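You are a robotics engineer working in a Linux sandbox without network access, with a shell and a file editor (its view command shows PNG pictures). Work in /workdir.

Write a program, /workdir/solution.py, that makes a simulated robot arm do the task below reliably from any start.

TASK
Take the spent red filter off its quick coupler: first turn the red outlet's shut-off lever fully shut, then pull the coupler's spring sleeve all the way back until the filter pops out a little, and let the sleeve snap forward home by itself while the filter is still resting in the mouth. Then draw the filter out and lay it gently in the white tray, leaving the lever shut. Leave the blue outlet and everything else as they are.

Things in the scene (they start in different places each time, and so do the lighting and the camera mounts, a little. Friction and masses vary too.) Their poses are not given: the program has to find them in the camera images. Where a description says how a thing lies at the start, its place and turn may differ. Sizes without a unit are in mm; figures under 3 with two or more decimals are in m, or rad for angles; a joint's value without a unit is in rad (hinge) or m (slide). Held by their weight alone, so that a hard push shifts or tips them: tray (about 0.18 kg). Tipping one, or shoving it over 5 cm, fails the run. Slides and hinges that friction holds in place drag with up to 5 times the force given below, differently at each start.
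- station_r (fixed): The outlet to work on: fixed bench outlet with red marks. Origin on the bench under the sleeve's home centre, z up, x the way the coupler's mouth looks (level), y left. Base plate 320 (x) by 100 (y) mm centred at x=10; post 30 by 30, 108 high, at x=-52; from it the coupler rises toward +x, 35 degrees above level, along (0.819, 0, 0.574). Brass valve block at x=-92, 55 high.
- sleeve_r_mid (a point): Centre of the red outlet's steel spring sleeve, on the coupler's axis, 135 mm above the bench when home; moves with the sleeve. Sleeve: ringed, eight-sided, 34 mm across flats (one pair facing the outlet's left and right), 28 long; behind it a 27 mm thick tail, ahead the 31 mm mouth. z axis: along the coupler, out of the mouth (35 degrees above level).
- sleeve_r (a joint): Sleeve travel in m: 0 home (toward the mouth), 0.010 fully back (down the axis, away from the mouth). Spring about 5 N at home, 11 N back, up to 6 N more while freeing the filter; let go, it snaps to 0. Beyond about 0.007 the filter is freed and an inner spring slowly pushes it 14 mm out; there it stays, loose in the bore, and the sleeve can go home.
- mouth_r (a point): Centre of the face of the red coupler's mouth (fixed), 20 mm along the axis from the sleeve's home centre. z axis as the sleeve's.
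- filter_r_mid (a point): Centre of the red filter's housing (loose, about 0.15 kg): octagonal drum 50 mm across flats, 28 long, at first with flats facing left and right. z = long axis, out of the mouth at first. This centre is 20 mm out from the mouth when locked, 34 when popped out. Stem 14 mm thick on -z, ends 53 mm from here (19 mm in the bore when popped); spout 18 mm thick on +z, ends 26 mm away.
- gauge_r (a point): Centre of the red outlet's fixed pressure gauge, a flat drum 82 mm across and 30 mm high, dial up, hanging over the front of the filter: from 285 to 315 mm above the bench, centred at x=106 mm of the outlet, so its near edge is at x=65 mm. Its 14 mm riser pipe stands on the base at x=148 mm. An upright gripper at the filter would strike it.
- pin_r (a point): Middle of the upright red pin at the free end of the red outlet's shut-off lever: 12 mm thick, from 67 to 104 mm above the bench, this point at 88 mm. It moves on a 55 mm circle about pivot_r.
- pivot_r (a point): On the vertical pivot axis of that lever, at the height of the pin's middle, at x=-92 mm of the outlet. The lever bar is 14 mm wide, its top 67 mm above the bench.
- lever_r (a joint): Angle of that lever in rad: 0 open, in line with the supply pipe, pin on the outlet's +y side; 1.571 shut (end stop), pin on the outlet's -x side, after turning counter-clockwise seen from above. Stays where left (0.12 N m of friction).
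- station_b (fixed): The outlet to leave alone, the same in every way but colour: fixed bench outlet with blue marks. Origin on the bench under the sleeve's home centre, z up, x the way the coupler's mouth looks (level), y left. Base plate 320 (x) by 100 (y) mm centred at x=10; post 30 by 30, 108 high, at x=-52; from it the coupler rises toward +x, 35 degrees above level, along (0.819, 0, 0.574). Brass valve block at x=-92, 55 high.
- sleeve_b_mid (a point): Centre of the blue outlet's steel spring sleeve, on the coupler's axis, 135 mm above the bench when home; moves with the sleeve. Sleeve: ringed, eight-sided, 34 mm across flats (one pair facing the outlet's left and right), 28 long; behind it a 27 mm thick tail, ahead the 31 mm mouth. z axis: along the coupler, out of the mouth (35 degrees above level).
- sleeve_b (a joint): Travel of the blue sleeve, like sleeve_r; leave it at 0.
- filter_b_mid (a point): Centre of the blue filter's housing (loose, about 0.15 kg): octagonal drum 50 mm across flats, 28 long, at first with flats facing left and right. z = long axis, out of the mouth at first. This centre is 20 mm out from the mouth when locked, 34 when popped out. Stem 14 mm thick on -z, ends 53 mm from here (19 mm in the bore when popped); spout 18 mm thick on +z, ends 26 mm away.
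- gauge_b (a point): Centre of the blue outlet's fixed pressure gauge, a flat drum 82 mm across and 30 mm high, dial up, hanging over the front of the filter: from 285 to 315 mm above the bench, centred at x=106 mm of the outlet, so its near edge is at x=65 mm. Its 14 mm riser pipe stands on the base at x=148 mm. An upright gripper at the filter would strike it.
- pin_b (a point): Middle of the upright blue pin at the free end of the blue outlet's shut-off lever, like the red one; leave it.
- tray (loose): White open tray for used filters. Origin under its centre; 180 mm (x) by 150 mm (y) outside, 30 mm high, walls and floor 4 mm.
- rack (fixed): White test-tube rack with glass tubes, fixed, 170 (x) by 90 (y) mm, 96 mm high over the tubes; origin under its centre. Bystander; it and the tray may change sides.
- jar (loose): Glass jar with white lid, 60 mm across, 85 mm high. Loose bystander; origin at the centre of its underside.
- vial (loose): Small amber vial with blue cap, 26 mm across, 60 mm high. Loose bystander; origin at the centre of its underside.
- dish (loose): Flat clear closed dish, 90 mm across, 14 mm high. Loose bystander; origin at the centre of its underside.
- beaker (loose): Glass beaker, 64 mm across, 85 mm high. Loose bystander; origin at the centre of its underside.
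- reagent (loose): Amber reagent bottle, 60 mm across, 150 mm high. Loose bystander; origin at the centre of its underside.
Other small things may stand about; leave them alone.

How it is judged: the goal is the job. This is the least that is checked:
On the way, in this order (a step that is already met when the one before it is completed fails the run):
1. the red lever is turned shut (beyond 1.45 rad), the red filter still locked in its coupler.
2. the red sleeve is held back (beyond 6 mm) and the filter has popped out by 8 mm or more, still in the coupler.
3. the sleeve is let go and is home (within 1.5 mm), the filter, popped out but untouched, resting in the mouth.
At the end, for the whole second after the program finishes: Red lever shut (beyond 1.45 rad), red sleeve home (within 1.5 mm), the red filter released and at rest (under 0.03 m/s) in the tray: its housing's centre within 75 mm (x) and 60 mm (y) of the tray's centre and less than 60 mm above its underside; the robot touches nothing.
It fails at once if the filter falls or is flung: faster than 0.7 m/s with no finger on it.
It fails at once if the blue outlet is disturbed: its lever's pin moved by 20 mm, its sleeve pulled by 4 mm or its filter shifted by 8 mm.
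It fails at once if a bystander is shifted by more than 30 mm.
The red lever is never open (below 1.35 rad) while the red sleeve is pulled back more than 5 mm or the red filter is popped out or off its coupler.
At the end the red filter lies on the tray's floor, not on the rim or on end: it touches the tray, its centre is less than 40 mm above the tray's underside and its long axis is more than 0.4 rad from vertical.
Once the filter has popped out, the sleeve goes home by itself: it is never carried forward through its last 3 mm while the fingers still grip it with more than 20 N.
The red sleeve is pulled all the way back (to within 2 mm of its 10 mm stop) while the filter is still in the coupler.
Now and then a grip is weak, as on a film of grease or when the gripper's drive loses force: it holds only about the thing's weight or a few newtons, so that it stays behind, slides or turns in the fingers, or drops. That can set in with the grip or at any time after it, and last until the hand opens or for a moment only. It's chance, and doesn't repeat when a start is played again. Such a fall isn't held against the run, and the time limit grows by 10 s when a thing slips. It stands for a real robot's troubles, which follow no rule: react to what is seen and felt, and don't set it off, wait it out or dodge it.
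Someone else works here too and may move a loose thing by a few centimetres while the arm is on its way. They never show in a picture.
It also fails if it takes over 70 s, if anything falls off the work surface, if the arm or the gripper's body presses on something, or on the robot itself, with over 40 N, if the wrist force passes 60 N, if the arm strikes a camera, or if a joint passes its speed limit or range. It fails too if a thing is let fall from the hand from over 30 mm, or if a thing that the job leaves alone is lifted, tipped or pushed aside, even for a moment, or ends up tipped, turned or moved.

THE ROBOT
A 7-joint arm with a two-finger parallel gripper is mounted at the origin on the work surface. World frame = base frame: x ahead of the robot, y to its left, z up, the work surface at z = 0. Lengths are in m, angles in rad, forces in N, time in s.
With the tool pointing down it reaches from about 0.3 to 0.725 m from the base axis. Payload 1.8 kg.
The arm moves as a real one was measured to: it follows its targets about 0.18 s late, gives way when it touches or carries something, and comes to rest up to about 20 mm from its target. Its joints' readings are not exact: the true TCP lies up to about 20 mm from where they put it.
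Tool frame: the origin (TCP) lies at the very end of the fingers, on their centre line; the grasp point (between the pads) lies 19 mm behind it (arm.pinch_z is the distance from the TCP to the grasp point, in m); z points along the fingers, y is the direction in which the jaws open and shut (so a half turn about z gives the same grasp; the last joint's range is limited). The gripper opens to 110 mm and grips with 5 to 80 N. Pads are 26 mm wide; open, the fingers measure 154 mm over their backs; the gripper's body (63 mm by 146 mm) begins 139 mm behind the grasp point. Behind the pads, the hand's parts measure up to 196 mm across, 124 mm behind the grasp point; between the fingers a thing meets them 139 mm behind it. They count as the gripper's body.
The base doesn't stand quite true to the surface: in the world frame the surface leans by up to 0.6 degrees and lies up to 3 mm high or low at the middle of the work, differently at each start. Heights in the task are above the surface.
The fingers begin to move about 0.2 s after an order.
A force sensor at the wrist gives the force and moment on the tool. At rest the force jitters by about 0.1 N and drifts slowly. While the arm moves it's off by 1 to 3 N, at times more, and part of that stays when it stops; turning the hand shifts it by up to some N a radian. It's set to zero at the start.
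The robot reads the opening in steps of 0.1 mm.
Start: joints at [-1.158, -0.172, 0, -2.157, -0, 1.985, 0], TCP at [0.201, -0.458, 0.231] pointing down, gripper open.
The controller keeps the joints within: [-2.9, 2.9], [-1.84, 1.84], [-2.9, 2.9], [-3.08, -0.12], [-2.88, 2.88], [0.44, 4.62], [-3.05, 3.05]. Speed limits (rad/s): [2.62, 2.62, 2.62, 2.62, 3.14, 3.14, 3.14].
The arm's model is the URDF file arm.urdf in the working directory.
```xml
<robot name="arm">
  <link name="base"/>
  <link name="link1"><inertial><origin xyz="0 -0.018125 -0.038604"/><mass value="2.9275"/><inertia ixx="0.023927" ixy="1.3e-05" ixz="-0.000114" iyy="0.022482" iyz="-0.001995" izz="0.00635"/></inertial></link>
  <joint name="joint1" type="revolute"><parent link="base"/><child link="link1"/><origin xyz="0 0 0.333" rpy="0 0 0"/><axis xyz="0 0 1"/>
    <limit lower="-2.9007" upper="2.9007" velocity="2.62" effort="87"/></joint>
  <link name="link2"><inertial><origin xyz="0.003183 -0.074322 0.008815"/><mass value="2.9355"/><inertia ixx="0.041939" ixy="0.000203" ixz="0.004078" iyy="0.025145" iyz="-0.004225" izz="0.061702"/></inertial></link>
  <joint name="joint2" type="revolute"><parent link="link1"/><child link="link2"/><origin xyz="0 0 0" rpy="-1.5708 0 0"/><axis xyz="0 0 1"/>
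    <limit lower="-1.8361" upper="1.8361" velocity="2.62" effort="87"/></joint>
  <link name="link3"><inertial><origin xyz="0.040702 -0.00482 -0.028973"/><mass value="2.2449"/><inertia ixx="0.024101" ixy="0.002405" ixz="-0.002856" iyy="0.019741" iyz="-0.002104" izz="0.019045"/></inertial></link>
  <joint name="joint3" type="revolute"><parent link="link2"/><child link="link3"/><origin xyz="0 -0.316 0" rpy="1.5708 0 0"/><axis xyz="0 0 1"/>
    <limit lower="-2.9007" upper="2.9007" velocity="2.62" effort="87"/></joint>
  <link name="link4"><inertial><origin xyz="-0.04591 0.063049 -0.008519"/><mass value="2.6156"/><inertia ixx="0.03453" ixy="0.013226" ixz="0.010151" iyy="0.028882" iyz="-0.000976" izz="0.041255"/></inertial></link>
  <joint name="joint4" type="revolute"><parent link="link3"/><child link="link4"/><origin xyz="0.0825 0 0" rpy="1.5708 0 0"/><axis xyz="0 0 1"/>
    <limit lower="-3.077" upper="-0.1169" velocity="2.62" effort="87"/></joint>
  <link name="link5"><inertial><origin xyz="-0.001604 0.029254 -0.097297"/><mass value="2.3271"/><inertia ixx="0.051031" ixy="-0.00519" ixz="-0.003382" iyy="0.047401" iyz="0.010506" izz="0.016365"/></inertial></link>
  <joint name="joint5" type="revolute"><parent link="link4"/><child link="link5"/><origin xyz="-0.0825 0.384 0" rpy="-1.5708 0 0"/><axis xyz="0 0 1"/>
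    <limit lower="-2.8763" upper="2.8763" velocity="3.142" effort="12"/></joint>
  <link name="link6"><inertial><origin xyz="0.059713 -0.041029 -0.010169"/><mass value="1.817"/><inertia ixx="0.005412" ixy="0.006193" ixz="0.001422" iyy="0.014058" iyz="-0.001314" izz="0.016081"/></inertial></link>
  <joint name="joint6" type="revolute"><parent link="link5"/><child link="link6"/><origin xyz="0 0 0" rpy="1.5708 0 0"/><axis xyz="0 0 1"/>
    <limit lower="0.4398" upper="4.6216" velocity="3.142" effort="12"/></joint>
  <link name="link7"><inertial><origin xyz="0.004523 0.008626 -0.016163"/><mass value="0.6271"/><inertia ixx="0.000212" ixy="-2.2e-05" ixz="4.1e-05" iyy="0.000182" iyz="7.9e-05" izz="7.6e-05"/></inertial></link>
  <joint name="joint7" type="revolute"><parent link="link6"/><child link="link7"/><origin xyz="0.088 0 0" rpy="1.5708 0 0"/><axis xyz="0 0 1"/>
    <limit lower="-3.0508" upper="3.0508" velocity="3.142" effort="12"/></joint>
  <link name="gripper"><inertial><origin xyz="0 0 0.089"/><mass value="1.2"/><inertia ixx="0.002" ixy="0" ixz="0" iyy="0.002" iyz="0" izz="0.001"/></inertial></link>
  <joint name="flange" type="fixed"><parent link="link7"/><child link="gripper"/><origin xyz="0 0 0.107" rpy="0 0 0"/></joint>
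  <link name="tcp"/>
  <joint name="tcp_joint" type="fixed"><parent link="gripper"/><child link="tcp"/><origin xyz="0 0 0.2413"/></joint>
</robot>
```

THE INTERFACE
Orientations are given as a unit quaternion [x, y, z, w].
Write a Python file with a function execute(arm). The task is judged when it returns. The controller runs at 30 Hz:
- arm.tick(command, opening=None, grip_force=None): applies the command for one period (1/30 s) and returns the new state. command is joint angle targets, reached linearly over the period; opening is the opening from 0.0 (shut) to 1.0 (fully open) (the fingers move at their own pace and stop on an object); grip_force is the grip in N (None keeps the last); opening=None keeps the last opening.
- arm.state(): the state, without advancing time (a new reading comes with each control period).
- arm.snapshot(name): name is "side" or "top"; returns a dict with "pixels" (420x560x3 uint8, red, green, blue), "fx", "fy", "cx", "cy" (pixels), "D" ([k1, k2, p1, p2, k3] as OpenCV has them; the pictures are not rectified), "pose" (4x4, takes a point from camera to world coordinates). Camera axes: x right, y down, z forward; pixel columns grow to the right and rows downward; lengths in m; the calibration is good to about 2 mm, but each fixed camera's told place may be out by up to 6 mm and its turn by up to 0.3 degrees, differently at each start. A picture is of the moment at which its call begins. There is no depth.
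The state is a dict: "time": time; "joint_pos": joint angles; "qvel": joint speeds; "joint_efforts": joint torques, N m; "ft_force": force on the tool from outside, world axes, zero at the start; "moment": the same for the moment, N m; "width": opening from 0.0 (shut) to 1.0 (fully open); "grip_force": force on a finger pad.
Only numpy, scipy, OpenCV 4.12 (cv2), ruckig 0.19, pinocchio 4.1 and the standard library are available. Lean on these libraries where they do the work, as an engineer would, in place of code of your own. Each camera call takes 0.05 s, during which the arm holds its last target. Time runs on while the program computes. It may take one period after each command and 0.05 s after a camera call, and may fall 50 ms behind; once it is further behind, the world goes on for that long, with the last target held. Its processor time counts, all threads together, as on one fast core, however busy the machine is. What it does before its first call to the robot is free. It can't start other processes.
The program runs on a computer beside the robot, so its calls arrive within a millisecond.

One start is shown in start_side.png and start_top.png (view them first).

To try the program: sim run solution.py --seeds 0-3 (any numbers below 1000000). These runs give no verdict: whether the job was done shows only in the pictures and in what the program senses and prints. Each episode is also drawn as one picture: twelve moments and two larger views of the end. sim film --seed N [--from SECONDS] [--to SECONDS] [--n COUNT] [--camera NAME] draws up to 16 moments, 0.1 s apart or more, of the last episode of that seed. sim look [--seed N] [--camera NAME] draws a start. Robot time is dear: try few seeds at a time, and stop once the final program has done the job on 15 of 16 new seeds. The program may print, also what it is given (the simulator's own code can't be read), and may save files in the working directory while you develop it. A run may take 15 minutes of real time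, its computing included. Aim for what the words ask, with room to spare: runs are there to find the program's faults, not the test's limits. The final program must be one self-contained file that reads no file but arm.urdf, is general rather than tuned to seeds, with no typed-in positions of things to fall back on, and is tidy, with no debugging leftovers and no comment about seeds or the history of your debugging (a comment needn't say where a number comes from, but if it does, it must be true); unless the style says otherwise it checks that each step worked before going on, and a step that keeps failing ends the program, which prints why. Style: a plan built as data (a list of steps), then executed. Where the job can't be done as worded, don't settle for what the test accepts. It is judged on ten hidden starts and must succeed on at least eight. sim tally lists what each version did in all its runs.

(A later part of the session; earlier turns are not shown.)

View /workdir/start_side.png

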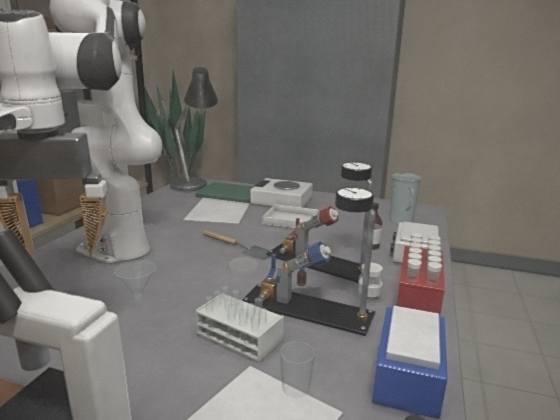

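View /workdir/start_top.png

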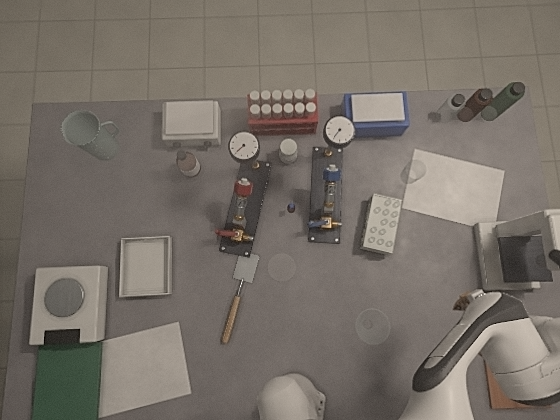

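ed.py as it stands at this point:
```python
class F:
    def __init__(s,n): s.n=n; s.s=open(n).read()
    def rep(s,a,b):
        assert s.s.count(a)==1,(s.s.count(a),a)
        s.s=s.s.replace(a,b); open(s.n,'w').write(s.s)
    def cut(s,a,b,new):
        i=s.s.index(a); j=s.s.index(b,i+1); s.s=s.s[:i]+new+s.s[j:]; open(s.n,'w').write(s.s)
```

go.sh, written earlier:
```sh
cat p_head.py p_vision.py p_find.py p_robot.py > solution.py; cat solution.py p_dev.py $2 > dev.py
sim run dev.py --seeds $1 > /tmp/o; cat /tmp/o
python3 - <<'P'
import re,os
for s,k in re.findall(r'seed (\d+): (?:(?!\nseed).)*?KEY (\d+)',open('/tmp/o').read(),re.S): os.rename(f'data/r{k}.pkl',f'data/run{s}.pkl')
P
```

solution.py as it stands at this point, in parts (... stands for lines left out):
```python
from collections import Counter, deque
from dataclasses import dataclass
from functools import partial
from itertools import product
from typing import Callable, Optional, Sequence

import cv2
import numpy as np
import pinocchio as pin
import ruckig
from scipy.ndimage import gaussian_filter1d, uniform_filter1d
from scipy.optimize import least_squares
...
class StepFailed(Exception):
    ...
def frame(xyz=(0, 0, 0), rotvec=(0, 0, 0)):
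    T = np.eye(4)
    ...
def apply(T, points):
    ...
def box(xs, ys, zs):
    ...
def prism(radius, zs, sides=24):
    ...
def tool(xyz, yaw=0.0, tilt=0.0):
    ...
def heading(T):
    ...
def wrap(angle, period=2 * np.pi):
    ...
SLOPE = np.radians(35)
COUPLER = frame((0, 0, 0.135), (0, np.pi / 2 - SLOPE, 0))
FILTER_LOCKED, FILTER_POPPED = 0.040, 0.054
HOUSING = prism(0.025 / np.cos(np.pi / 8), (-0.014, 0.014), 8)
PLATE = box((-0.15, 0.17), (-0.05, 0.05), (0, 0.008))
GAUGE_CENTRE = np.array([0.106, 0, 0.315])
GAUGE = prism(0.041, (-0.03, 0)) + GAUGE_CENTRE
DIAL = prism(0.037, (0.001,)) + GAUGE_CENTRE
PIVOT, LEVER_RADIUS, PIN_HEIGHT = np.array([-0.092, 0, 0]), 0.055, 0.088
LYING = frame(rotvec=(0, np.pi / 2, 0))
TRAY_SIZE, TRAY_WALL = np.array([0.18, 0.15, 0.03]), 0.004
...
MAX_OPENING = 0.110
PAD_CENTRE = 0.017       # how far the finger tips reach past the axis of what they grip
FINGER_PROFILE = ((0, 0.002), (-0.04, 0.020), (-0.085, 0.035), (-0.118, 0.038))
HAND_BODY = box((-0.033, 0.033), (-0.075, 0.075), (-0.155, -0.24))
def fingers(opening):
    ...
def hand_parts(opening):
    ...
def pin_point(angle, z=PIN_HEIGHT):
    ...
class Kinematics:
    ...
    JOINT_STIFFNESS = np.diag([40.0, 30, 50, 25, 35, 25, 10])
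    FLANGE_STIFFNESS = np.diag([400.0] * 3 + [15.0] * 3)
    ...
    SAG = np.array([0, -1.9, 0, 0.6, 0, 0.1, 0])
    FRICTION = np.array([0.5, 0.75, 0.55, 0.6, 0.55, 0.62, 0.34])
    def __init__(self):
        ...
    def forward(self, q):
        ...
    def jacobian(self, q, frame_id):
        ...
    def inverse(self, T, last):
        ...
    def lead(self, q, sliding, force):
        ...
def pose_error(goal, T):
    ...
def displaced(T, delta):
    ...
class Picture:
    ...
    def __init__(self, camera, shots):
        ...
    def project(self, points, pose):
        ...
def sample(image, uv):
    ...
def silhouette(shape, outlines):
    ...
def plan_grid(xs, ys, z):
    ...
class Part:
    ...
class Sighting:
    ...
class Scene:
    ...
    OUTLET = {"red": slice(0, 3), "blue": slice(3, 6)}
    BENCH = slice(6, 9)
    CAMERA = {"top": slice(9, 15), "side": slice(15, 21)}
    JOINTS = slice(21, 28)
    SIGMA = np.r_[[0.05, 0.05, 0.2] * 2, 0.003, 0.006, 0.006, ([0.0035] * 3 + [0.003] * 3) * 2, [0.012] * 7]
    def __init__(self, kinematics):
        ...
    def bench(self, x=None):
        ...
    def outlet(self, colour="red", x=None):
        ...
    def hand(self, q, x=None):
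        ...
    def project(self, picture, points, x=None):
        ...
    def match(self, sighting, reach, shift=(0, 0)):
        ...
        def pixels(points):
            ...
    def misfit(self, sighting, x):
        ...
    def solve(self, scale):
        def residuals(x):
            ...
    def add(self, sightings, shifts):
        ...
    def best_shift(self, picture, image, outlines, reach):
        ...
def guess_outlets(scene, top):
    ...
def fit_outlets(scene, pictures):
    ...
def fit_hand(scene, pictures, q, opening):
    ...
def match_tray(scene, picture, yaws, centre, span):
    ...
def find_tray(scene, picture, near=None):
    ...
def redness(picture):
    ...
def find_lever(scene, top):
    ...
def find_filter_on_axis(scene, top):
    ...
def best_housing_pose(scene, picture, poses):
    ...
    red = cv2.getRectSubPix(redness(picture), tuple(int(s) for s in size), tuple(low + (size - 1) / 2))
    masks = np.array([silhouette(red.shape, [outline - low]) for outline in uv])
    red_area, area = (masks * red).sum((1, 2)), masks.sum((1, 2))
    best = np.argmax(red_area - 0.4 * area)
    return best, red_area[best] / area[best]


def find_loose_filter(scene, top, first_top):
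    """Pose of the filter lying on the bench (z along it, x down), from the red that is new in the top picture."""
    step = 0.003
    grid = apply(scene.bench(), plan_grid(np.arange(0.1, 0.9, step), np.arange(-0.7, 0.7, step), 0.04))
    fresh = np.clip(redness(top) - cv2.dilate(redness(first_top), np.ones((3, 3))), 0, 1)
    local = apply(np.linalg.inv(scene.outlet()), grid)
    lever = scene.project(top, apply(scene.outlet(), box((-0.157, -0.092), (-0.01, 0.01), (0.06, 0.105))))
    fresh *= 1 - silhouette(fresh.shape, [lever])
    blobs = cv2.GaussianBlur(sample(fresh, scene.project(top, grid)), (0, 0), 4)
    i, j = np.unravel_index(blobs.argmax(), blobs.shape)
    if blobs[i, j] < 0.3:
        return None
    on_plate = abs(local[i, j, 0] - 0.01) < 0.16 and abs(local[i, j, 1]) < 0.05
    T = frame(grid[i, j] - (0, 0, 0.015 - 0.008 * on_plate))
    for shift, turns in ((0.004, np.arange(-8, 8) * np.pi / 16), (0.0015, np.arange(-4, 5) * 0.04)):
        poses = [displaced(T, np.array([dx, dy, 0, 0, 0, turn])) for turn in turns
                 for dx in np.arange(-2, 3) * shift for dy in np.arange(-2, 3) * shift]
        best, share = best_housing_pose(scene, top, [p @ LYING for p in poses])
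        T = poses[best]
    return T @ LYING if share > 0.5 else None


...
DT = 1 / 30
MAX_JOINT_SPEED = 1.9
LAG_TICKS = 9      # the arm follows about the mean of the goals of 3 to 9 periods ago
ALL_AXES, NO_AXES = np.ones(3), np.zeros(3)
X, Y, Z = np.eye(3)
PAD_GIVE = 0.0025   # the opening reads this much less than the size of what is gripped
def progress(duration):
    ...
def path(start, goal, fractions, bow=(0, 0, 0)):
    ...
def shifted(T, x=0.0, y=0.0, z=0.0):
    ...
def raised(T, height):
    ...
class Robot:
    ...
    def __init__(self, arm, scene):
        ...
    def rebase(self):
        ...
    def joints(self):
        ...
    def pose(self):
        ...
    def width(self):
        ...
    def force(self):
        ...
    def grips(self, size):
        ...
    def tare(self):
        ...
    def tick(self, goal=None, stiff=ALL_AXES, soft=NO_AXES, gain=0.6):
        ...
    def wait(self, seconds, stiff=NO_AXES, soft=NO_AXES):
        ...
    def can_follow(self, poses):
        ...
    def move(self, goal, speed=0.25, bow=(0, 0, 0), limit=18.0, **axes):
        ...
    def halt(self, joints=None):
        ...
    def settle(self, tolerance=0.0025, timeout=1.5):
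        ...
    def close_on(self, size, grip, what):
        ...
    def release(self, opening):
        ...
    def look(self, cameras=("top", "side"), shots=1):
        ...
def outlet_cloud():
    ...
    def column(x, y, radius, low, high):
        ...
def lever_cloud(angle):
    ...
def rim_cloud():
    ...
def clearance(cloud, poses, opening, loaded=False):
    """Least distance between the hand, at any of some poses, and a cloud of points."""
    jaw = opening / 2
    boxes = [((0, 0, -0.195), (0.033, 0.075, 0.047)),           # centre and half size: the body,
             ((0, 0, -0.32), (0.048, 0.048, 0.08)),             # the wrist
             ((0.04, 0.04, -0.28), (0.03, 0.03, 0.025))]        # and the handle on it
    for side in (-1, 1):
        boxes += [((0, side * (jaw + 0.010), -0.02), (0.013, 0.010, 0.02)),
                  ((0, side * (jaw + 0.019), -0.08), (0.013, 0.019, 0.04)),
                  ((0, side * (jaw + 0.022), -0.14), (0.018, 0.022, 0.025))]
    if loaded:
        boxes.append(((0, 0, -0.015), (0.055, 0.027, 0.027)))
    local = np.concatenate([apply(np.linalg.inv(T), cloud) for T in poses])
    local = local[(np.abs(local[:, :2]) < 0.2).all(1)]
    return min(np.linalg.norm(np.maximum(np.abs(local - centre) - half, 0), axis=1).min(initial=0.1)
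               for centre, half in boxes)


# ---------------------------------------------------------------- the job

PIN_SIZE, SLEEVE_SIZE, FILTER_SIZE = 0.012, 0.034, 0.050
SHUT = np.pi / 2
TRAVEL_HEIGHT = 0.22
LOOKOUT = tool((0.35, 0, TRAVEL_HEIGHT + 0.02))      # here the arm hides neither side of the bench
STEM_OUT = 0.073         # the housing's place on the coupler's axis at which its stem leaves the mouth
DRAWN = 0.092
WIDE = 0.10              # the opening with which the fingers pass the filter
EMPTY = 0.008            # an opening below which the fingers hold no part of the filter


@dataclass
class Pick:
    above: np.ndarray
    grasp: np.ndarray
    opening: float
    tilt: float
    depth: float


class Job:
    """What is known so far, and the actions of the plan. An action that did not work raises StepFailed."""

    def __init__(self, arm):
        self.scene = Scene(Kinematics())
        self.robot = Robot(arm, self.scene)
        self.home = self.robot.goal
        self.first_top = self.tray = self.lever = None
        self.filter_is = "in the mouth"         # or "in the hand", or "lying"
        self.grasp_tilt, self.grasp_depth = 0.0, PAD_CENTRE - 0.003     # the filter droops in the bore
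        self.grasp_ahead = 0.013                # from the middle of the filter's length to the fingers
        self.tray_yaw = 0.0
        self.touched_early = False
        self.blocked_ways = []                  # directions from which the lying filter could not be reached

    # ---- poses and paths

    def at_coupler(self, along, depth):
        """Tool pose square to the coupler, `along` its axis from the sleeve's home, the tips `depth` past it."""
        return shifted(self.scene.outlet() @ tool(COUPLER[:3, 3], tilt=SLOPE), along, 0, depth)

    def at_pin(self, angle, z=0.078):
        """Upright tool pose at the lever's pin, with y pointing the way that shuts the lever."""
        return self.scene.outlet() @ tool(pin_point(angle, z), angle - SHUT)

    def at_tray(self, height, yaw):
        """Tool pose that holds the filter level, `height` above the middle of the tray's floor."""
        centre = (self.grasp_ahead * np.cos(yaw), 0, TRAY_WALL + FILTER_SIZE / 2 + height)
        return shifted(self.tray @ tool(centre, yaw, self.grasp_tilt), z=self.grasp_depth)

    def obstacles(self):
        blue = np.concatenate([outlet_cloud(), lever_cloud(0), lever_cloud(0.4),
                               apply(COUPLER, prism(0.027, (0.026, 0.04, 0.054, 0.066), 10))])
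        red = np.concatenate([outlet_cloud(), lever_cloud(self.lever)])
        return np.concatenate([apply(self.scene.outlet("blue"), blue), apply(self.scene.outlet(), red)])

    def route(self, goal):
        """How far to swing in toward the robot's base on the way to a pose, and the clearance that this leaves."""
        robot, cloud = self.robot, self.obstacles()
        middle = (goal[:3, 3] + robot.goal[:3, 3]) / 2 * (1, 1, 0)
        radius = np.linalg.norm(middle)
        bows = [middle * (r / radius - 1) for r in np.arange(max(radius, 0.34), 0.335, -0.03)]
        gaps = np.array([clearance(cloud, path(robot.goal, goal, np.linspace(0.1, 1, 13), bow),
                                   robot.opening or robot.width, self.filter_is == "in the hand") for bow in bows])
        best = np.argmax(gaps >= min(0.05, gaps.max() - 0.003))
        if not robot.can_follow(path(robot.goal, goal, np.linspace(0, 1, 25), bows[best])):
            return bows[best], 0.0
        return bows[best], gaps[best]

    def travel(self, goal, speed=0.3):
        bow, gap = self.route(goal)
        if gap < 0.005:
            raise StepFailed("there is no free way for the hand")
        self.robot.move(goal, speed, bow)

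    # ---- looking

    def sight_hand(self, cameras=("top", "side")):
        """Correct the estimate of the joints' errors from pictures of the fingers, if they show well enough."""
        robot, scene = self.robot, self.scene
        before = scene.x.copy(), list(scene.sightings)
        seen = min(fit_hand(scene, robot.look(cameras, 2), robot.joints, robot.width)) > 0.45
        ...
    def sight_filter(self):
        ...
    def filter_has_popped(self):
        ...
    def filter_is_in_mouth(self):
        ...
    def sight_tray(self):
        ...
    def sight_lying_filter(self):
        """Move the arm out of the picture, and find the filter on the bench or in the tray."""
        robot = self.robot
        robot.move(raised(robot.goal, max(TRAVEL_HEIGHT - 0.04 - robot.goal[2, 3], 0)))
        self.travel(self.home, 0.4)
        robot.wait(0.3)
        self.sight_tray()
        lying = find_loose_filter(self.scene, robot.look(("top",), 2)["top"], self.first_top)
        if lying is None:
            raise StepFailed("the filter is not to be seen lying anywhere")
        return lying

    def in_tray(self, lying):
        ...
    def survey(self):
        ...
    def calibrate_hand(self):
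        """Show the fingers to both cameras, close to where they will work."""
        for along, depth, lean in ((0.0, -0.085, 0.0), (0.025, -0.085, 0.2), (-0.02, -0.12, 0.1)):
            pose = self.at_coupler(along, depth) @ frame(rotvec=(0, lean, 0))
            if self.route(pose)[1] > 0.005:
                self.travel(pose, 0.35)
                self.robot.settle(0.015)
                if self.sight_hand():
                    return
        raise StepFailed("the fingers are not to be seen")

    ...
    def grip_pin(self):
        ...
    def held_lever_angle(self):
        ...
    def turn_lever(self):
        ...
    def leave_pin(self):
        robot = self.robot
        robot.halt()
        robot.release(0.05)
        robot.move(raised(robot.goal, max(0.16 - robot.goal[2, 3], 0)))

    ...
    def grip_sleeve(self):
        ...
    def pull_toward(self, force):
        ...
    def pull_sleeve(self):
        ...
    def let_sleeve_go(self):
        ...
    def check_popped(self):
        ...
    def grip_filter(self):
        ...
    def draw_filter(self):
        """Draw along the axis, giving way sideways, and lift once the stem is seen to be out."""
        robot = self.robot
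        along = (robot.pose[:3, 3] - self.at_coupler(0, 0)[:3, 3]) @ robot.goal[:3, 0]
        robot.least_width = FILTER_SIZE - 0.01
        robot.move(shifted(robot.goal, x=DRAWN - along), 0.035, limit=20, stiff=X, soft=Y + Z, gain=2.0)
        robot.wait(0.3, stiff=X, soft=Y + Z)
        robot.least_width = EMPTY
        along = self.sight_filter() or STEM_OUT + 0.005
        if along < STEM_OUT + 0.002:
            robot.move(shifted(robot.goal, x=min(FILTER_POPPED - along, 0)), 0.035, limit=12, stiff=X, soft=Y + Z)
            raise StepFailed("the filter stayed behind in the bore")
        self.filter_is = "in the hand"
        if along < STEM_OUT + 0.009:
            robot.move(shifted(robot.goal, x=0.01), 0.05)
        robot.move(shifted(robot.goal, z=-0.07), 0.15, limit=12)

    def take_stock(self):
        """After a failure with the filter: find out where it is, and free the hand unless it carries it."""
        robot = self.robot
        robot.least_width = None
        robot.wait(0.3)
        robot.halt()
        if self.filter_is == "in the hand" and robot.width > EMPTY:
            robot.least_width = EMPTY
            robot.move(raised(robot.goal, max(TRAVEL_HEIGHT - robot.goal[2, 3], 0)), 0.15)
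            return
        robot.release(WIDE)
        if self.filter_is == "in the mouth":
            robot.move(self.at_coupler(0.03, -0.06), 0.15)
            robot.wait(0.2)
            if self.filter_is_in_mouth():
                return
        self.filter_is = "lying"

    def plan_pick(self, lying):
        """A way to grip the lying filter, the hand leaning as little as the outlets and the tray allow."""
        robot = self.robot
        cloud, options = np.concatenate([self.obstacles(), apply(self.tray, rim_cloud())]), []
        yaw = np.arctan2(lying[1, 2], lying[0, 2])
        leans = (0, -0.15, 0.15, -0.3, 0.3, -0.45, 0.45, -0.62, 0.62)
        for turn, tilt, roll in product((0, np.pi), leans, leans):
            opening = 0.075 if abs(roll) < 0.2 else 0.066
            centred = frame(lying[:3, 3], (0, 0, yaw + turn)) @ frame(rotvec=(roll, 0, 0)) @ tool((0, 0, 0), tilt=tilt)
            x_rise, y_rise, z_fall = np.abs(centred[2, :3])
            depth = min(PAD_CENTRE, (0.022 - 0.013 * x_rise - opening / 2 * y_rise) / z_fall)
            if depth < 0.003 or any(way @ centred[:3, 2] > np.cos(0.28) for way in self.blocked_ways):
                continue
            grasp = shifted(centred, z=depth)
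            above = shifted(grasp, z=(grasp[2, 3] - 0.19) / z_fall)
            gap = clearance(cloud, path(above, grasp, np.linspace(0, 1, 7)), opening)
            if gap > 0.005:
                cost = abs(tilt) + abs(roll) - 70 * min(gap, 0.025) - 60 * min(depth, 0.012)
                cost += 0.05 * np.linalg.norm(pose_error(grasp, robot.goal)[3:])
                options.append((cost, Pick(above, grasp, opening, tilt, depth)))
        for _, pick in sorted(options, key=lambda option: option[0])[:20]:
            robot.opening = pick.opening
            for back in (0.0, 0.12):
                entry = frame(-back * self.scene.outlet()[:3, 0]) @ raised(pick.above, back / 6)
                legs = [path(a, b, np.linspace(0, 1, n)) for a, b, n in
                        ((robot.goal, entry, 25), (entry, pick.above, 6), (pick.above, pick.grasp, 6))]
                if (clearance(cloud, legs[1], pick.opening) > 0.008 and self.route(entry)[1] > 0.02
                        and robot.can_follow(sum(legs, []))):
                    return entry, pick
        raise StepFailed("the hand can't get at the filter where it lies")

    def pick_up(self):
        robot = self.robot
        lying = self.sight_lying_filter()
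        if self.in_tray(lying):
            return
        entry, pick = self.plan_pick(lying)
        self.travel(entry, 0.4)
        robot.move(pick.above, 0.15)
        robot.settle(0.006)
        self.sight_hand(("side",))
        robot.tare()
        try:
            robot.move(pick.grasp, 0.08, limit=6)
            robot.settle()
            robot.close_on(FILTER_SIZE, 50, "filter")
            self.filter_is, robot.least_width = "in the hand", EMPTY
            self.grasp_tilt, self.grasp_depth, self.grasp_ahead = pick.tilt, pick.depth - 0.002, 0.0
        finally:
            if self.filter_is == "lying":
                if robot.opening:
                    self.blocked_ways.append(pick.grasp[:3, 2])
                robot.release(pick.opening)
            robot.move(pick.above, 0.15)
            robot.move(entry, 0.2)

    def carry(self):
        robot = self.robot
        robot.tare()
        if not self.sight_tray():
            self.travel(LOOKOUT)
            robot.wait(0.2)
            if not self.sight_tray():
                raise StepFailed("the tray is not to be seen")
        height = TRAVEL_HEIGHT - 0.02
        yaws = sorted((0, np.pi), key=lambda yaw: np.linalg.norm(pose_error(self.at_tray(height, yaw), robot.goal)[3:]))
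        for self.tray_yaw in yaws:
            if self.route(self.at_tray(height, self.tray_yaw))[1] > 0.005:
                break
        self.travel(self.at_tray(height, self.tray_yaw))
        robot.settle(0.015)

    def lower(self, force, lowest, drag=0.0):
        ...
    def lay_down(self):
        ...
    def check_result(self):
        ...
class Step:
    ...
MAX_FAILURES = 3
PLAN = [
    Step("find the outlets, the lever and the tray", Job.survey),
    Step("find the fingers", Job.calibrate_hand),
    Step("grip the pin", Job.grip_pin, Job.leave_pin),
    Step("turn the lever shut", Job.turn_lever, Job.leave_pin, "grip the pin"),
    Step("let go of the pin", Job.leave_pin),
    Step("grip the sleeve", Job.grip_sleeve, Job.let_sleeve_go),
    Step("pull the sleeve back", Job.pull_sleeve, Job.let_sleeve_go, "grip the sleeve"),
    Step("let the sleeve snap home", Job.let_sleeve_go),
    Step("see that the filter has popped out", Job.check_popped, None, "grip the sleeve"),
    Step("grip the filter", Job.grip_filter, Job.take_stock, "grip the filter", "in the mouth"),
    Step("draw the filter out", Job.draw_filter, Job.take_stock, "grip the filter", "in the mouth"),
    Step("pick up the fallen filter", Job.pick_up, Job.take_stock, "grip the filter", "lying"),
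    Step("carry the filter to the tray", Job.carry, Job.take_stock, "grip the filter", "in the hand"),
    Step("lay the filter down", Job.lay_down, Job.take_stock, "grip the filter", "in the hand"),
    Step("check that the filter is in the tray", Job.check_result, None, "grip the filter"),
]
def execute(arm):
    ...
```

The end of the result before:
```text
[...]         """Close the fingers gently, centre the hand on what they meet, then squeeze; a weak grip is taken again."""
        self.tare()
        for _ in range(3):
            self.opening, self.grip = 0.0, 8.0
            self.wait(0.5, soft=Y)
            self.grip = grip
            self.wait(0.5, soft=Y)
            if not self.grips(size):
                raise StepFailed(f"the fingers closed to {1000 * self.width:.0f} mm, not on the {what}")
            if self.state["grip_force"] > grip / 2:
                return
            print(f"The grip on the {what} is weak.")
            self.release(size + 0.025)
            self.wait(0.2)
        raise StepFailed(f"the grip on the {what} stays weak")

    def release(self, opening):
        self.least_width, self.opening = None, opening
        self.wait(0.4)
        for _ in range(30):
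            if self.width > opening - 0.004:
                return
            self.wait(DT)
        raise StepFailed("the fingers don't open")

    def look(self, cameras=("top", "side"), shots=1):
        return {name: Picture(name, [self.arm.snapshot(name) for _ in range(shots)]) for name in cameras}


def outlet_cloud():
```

```bash
cd /workdir; python3 - <<'E'
from ed import F
f=F('p_job.py')
f.rep('''            robot.move(pick.grasp, 0.08, limit=6)
''','''            robot.move(shifted(pick.grasp, z=-0.007), 0.08, limit=6)
            robot.move(pick.grasp, limit=15)
''')
f.rep('''    # ---- looking
''','''    def back_off(self, height, speed=0.2):
        """Draw back along the fingers' line until their tips are at least this high."""
        goal = self.robot.goal
        self.robot.move(shifted(goal, z=max(height - goal[2, 3], 0) / goal[2, 2]), speed)

    # ---- looking
''')
f.rep("        robot.move(raised(robot.goal, max(TRAVEL_HEIGHT - 0.04 - robot.goal[2, 3], 0)))\n","        self.back_off(TRAVEL_HEIGHT - 0.02)\n")
f.rep("        robot.move(raised(robot.goal, max(0.16 - robot.goal[2, 3], 0)))\n","        self.back_off(0.16)\n")
f.rep("            robot.move(raised(robot.goal, max(TRAVEL_HEIGHT - robot.goal[2, 3], 0)), 0.15)\n","            self.back_off(TRAVEL_HEIGHT, 0.15)\n")
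f.cut("        along = self.sight_filter() or STEM_OUT","        robot.move(shifted(robot.goal, z=-0.07)",'''        drawn, place = robot.goal, self.sight_filter()
        if place is not None and place < STEM_OUT + 0.002 and self.push_filter_back(place):
            raise StepFailed("the filter stayed behind in the bore")
        self.filter_is = "in the hand"
        if place is None or place < STEM_OUT + 0.012:
            robot.move(shifted(drawn, x=0.01), 0.05)
''')
f.rep('''    def take_stock(self):''','''    def push_filter_back(self, place):
        """Seat a filter that slid in the fingers, so that it can be gripped afresh; returns whether it went in."""
        robot = self.robot
        try:
            robot.move(shifted(robot.goal, x=min(FILTER_POPPED - place, 0)), 0.035, limit=10, stiff=X, soft=Y + Z)
        except StepFailed:
            return robot.width < FILTER_SIZE - 0.01
        return True

    def take_stock(self):''')
f.cut("        for self.tray_yaw in yaws:","        self.travel(self.at_tray(height, self.tray_yaw))",'''        self.tray_yaw = next((yaw for yaw in yaws if self.route(self.at_tray(height, yaw))[1] > MIN_GAP), yaws[0])
''')
f.rep("if gap < 0.005:","if gap <= MIN_GAP:"); f.rep("self.route(pose)[1] > 0.005","self.route(pose)[1] > MIN_GAP"); f.rep("if gap > 0.005:","if gap > MIN_GAP:")
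f.rep("TRAVEL_HEIGHT = 0.22\n","TRAVEL_HEIGHT = 0.22\nMIN_GAP = 0.005          # the least clearance with which a path is taken\n")
f.rep('["top"], self.first_top)\n        if lying','["top"], self.first_top, self.tray)\n        if lying')
f.rep("class Pick:\n",'class Pick:\n    """A way to take up the lying filter: tool poses, and how the hand then holds it."""\n')
f.rep("                if robot.opening:\n","                if robot.opening:       # stopped before the fingers were told to close\n")
f=F('p_find.py')
f.rep("def find_loose_filter(scene, top, first_top):","def find_loose_filter(scene, top, first_top, tray):")
f.rep("from the red that is new in the top picture.\"\"\"","from the red that is new in the top picture.\n\n    Red in the tray goes before red elsewhere.\"\"\"")
f.rep("    i, j = np.unravel_index(blobs.argmax(), blobs.shape)\n    if blobs","    near_tray = np.linalg.norm(grid - tray[:3, 3], axis=2) < 0.1\n    i, j = np.unravel_index((blobs + (near_tray & (blobs > 0.3))).argmax(), blobs.shape)\n    if blobs")
f=F('p_head.py')
f.rep("from collections import",'''"""Shut the red outlet's lever, free its filter from the quick coupler and lay it in the tray.

The outlets, the fingers and the errors of cameras and joint readings are found together, by fitting
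outlines of simple models to the two pictures. Contacts are then handled by feel. The job itself is
the list PLAN at the end of the file. Units are m, rad, N and s.
"""
from collections import''')
E
cat > i.py <<'E'


_st=Job.sight_tray; _n=[0]
def _sight(self):
    r=_st(self)
    if _cur[0]=='lay_down' and not _n[0]: _n[0]=1; self.tray=shifted(self.tray,y=.06); print('INJECT tray estimate off')
    return r
Job.sight_tray=_sight
E
bash go.sh 22 i.py | grep -v -e route -e drawn -e KEY -e leave_pin -e survey -e calib -e _pin -e turn_l; python3 -m pyflakes solution.py; awk 'length>120' solution.py; cat p_vision.py p_find.py | sed -n '1,135p'
```

```text
seed 22: ran (46.99 s, 1.32 s of it while the program computed)
  peaks (forces smoothed over 0.04 s; joint_speed as a share of its limit): {'wrist_N': 24.79, 'joint_speed': 0.56}
  printed:
          tray [ 367.4  -399.62] -0.07 score 0.86
          hand [0.94 1.  ] [-6.09 -1.39 -7.06]
          hand [0.98] [-0.1  -2.17 -0.14]
          hand [0.97 0.93] [ 0.16 -0.05 -0.42]
     18.5 grip_sleeve     tcp [  8.53  -2.23 117.33] F [-0.56  0.32 -0.22] w 31.2 lever 1.65
          seat 53 t 20.8
     20.9 pull_sleeve     tcp [ -1.56  -2.06 109.32] F [24.7   1.07 -1.12] w 31.2 lever 1.65
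     22.4 let_sleeve_go   tcp [ -5.34  -1.93 105.8 ] F [-0.    0.09  0.13] w 100.0 lever 1.65
          seat 54 t 22.4
          seat 53 t 22.4
     25.2 grip_filter     tcp [ 55.41  -1.69 149.01] F [-0.32  1.29 -0.93] w 47.5 lever 1.65
          seat 99 t 26.9
     27.8 draw_filter     tcp [ 62.53   0.8  223.13] F [-1.   -0.01  1.32] w 47.5 lever 1.65
          tray [ 369.26 -401.76] -0.07 score 0.86
          tray [ 366.98 -405.61] -0.07 score 0.66
     30.7 carry           tcp [-150.86 -316.63  209.24] F [-0.36  0.14  0.34] w 47.5 lever 1.65
          tray [ 369.26 -401.76] -0.05 score 0.59
          tray [ 368.98 -405.75] -0.07 score 0.62
    INJECT tray estimate off
          touch height 25.5
     33.5 lay_down        tcp [-164.47 -256.13   40.53] F [-1.6  -1.14 -5.83] w 47.5 lever 1.65
    Could not lay the filter down: it touched too early, perhaps on the rim.
     35.6 take_stock      tcp [-165.33 -257.2   217.53] F [-0.36 -0.68 -1.24] w 47.5 lever 1.65
          tray [ 372.19 -365.57] -0.47 score 0.26
          tray [ 368.98 -405.75] -0.07 score 0.62
     36.8 carry           tcp [-158.25 -320.95  211.43] F [0.11 0.41 0.85] w 47.5 lever 1.65
          tray [ 369.17 -401.75] -0.05 score 0.58
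          tray [ 368.98 -405.75] -0.07 score 0.61
          touch height 0.4
     42.6 lay_down        tcp [-153.66 -318.26   78.47] F [-0.23  0.14 -2.41] w 70.0 lever 1.65
          tray [ 369.27 -401.76] -0.07 score 0.90
          tray [ 368.99 -405.75] -0.07 score 0.76
          lying: in tray frame [20.2   2.21 25.  ] [1.   0.07] outlet frame [-150.35 -309.2    25.  ]
     45.6 check_result    tcp [-329.82 -402.54  226.37] F [-0.3  -0.02 -1.88] w 70.0 lever 1.65
    Done: the lever is shut and the red filter lies in the tray.
1 run
# ---------------------------------------------------------------- geometry

def frame(xyz=(0, 0, 0), rotvec=(0, 0, 0)):
    T = np.eye(4)
    T[:3, :3] = pin.exp3(np.asarray(rotvec, float))
    T[:3, 3] = xyz
    return T


def apply(T, points):
    return np.asarray(points) @ T[:3, :3].T + T[:3, 3]


def box(xs, ys, zs):
    return np.array([(x, y, z) for x in xs for y in ys for z in zs])


def prism(radius, zs, sides=24):
    angles = (np.arange(sides) + 0.5) * 2 * np.pi / sides
    return np.array([(radius * np.cos(a), radius * np.sin(a), z) for a in angles for z in zs])


def tool(xyz, yaw=0.0, tilt=0.0):
    """Tool pose: fingers down, turned by yaw, their tips then swung forward by tilt."""
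    return frame(xyz, (0, 0, yaw)) @ frame(rotvec=(0, -tilt, 0)) @ frame(rotvec=(np.pi, 0, 0))


def heading(T):
    return np.arctan2(T[1, 0], T[0, 0])


def wrap(angle, period=2 * np.pi):
    return (angle + period / 2) % period - period / 2


# The outlet, in its own frame. COUPLER has its z on the coupler's axis and its origin at the sleeve's home.
SLOPE = np.radians(35)
COUPLER = frame((0, 0, 0.135), (0, np.pi / 2 - SLOPE, 0))
FILTER_LOCKED, FILTER_POPPED = 0.040, 0.054
HOUSING = prism(0.025 / np.cos(np.pi / 8), (-0.014, 0.014), 8)
PLATE = box((-0.15, 0.17), (-0.05, 0.05), (0, 0.008))
GAUGE_CENTRE = np.array([0.106, 0, 0.315])
GAUGE = prism(0.041, (-0.03, 0)) + GAUGE_CENTRE
DIAL = prism(0.037, (0.001,)) + GAUGE_CENTRE
PIVOT, LEVER_RADIUS, PIN_HEIGHT = np.array([-0.092, 0, 0]), 0.055, 0.088
LYING = frame(rotvec=(0, np.pi / 2, 0))
TRAY_SIZE, TRAY_WALL = np.array([0.18, 0.15, 0.03]), 0.004

# The hand, in the tool frame. A finger is a wedge: (z, thickness) along its back.
MAX_OPENING = 0.110
PAD_CENTRE = 0.017       # how far the finger tips reach past the axis of what they grip
FINGER_PROFILE = ((0, 0.002), (-0.04, 0.020), (-0.085, 0.035), (-0.118, 0.038))
HAND_BODY = box((-0.033, 0.033), (-0.075, 0.075), (-0.155, -0.24))


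def fingers(opening):
    return [np.array([(x, side * (opening / 2 + y), z)
                      for z, thickness in FINGER_PROFILE for y in (0, thickness) for x in (-0.013, 0.013)])
            for side in (-1, 1)]


def hand_parts(opening):
    """The two fingers, their holders and the gripper's body."""
    holders = [box((-0.015, 0.015), side * (opening / 2 + np.array([0.008, 0.04])), (-0.115, -0.155))
               for side in (-1, 1)]
    return [*fingers(opening), *holders, HAND_BODY]


def pin_point(angle, z=PIN_HEIGHT):
    return PIVOT + (-LEVER_RADIUS * np.sin(angle), LEVER_RADIUS * np.cos(angle), z)


class Kinematics:
    # Stiffness of the arm's controller, fitted to its joint torques: at each joint, and at the flange.
    JOINT_STIFFNESS = np.diag([40.0, 30, 50, 25, 35, 25, 10])
    FLANGE_STIFFNESS = np.diag([400.0] * 3 + [15.0] * 3)
    # Torques that the controller leaves uncompensated: some of the weight, and most of the joints' friction.
    SAG = np.array([0, -1.9, 0, 0.6, 0, 0.1, 0])
    FRICTION = np.array([0.5, 0.75, 0.55, 0.6, 0.55, 0.62, 0.34])

    def __init__(self):
        self.model = pin.buildModelFromUrdf("arm.urdf")
        self.data = self.model.createData()
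        self.tcp, self.flange = self.model.getFrameId("tcp"), self.model.getFrameId("gripper")
        self.low = self.model.lowerPositionLimit + 0.06
        self.high = self.model.upperPositionLimit - 0.06

    def forward(self, q):
        pin.framesForwardKinematics(self.model, self.data, q)
        return self.data.oMf[self.tcp].homogeneous.copy()

    def jacobian(self, q, frame_id):
        return pin.computeFrameJacobian(self.model, self.data, q, frame_id, pin.LOCAL_WORLD_ALIGNED)

    def inverse(self, T, last):
        """Joints near `last` that reach T, with elbow and wrist kept near their middle.

        The coupler lies close to a singularity of the wrist; there, as at a joint's limit, the tool's
        turn gives way and its place doesn't."""
        weight = np.array([1e8] * 3 + [1e4] * 3)
        steady, centring = 400.0, np.array([0, 0, 3000.0, 0, 25.0, 0, 0])
        q = last.copy()
        for _ in range(8):
            J = self.jacobian(q, self.tcp)
            excess = q - np.clip(q, self.low, self.high)
            wall = 1e6 * (excess != 0)
            gradient = J.T @ (weight * pose_error(T, self.forward(q))) - steady * (q - last) - centring * q
            step = np.linalg.solve((J.T * weight) @ J + np.diag(steady + centring + wall), gradient - wall * excess)
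            q += step
            if np.abs(step).max() < 1e-4:
                break
        return q

    def lead(self, q, sliding, force):
        """How far the command must lead q to carry the weight, overcome friction and push with the fingers."""
        J = self.jacobian(q, self.flange)
        stiffness = self.JOINT_STIFFNESS + J.T @ self.FLANGE_STIFFNESS @ J
        wrench = np.r_[force, np.cross(self.forward(q)[:3, 2] * -PAD_CENTRE, force)]
        return np.linalg.solve(stiffness, self.SAG + self.FRICTION * sliding + self.jacobian(q, self.tcp).T @ wrench)


def pose_error(goal, T):
    return np.r_[goal[:3, 3] - T[:3, 3], pin.log3(goal[:3, :3] @ T[:3, :3].T)]


def displaced(T, delta):
    moved = frame(T[:3, 3] + delta[:3], delta[3:])
    moved[:3, :3] = moved[:3, :3] @ T[:3, :3]
    return moved


# ---------------------------------------------------------------- vision

class Picture:
    """One camera picture, split into the channels in which the things stand out."""
```

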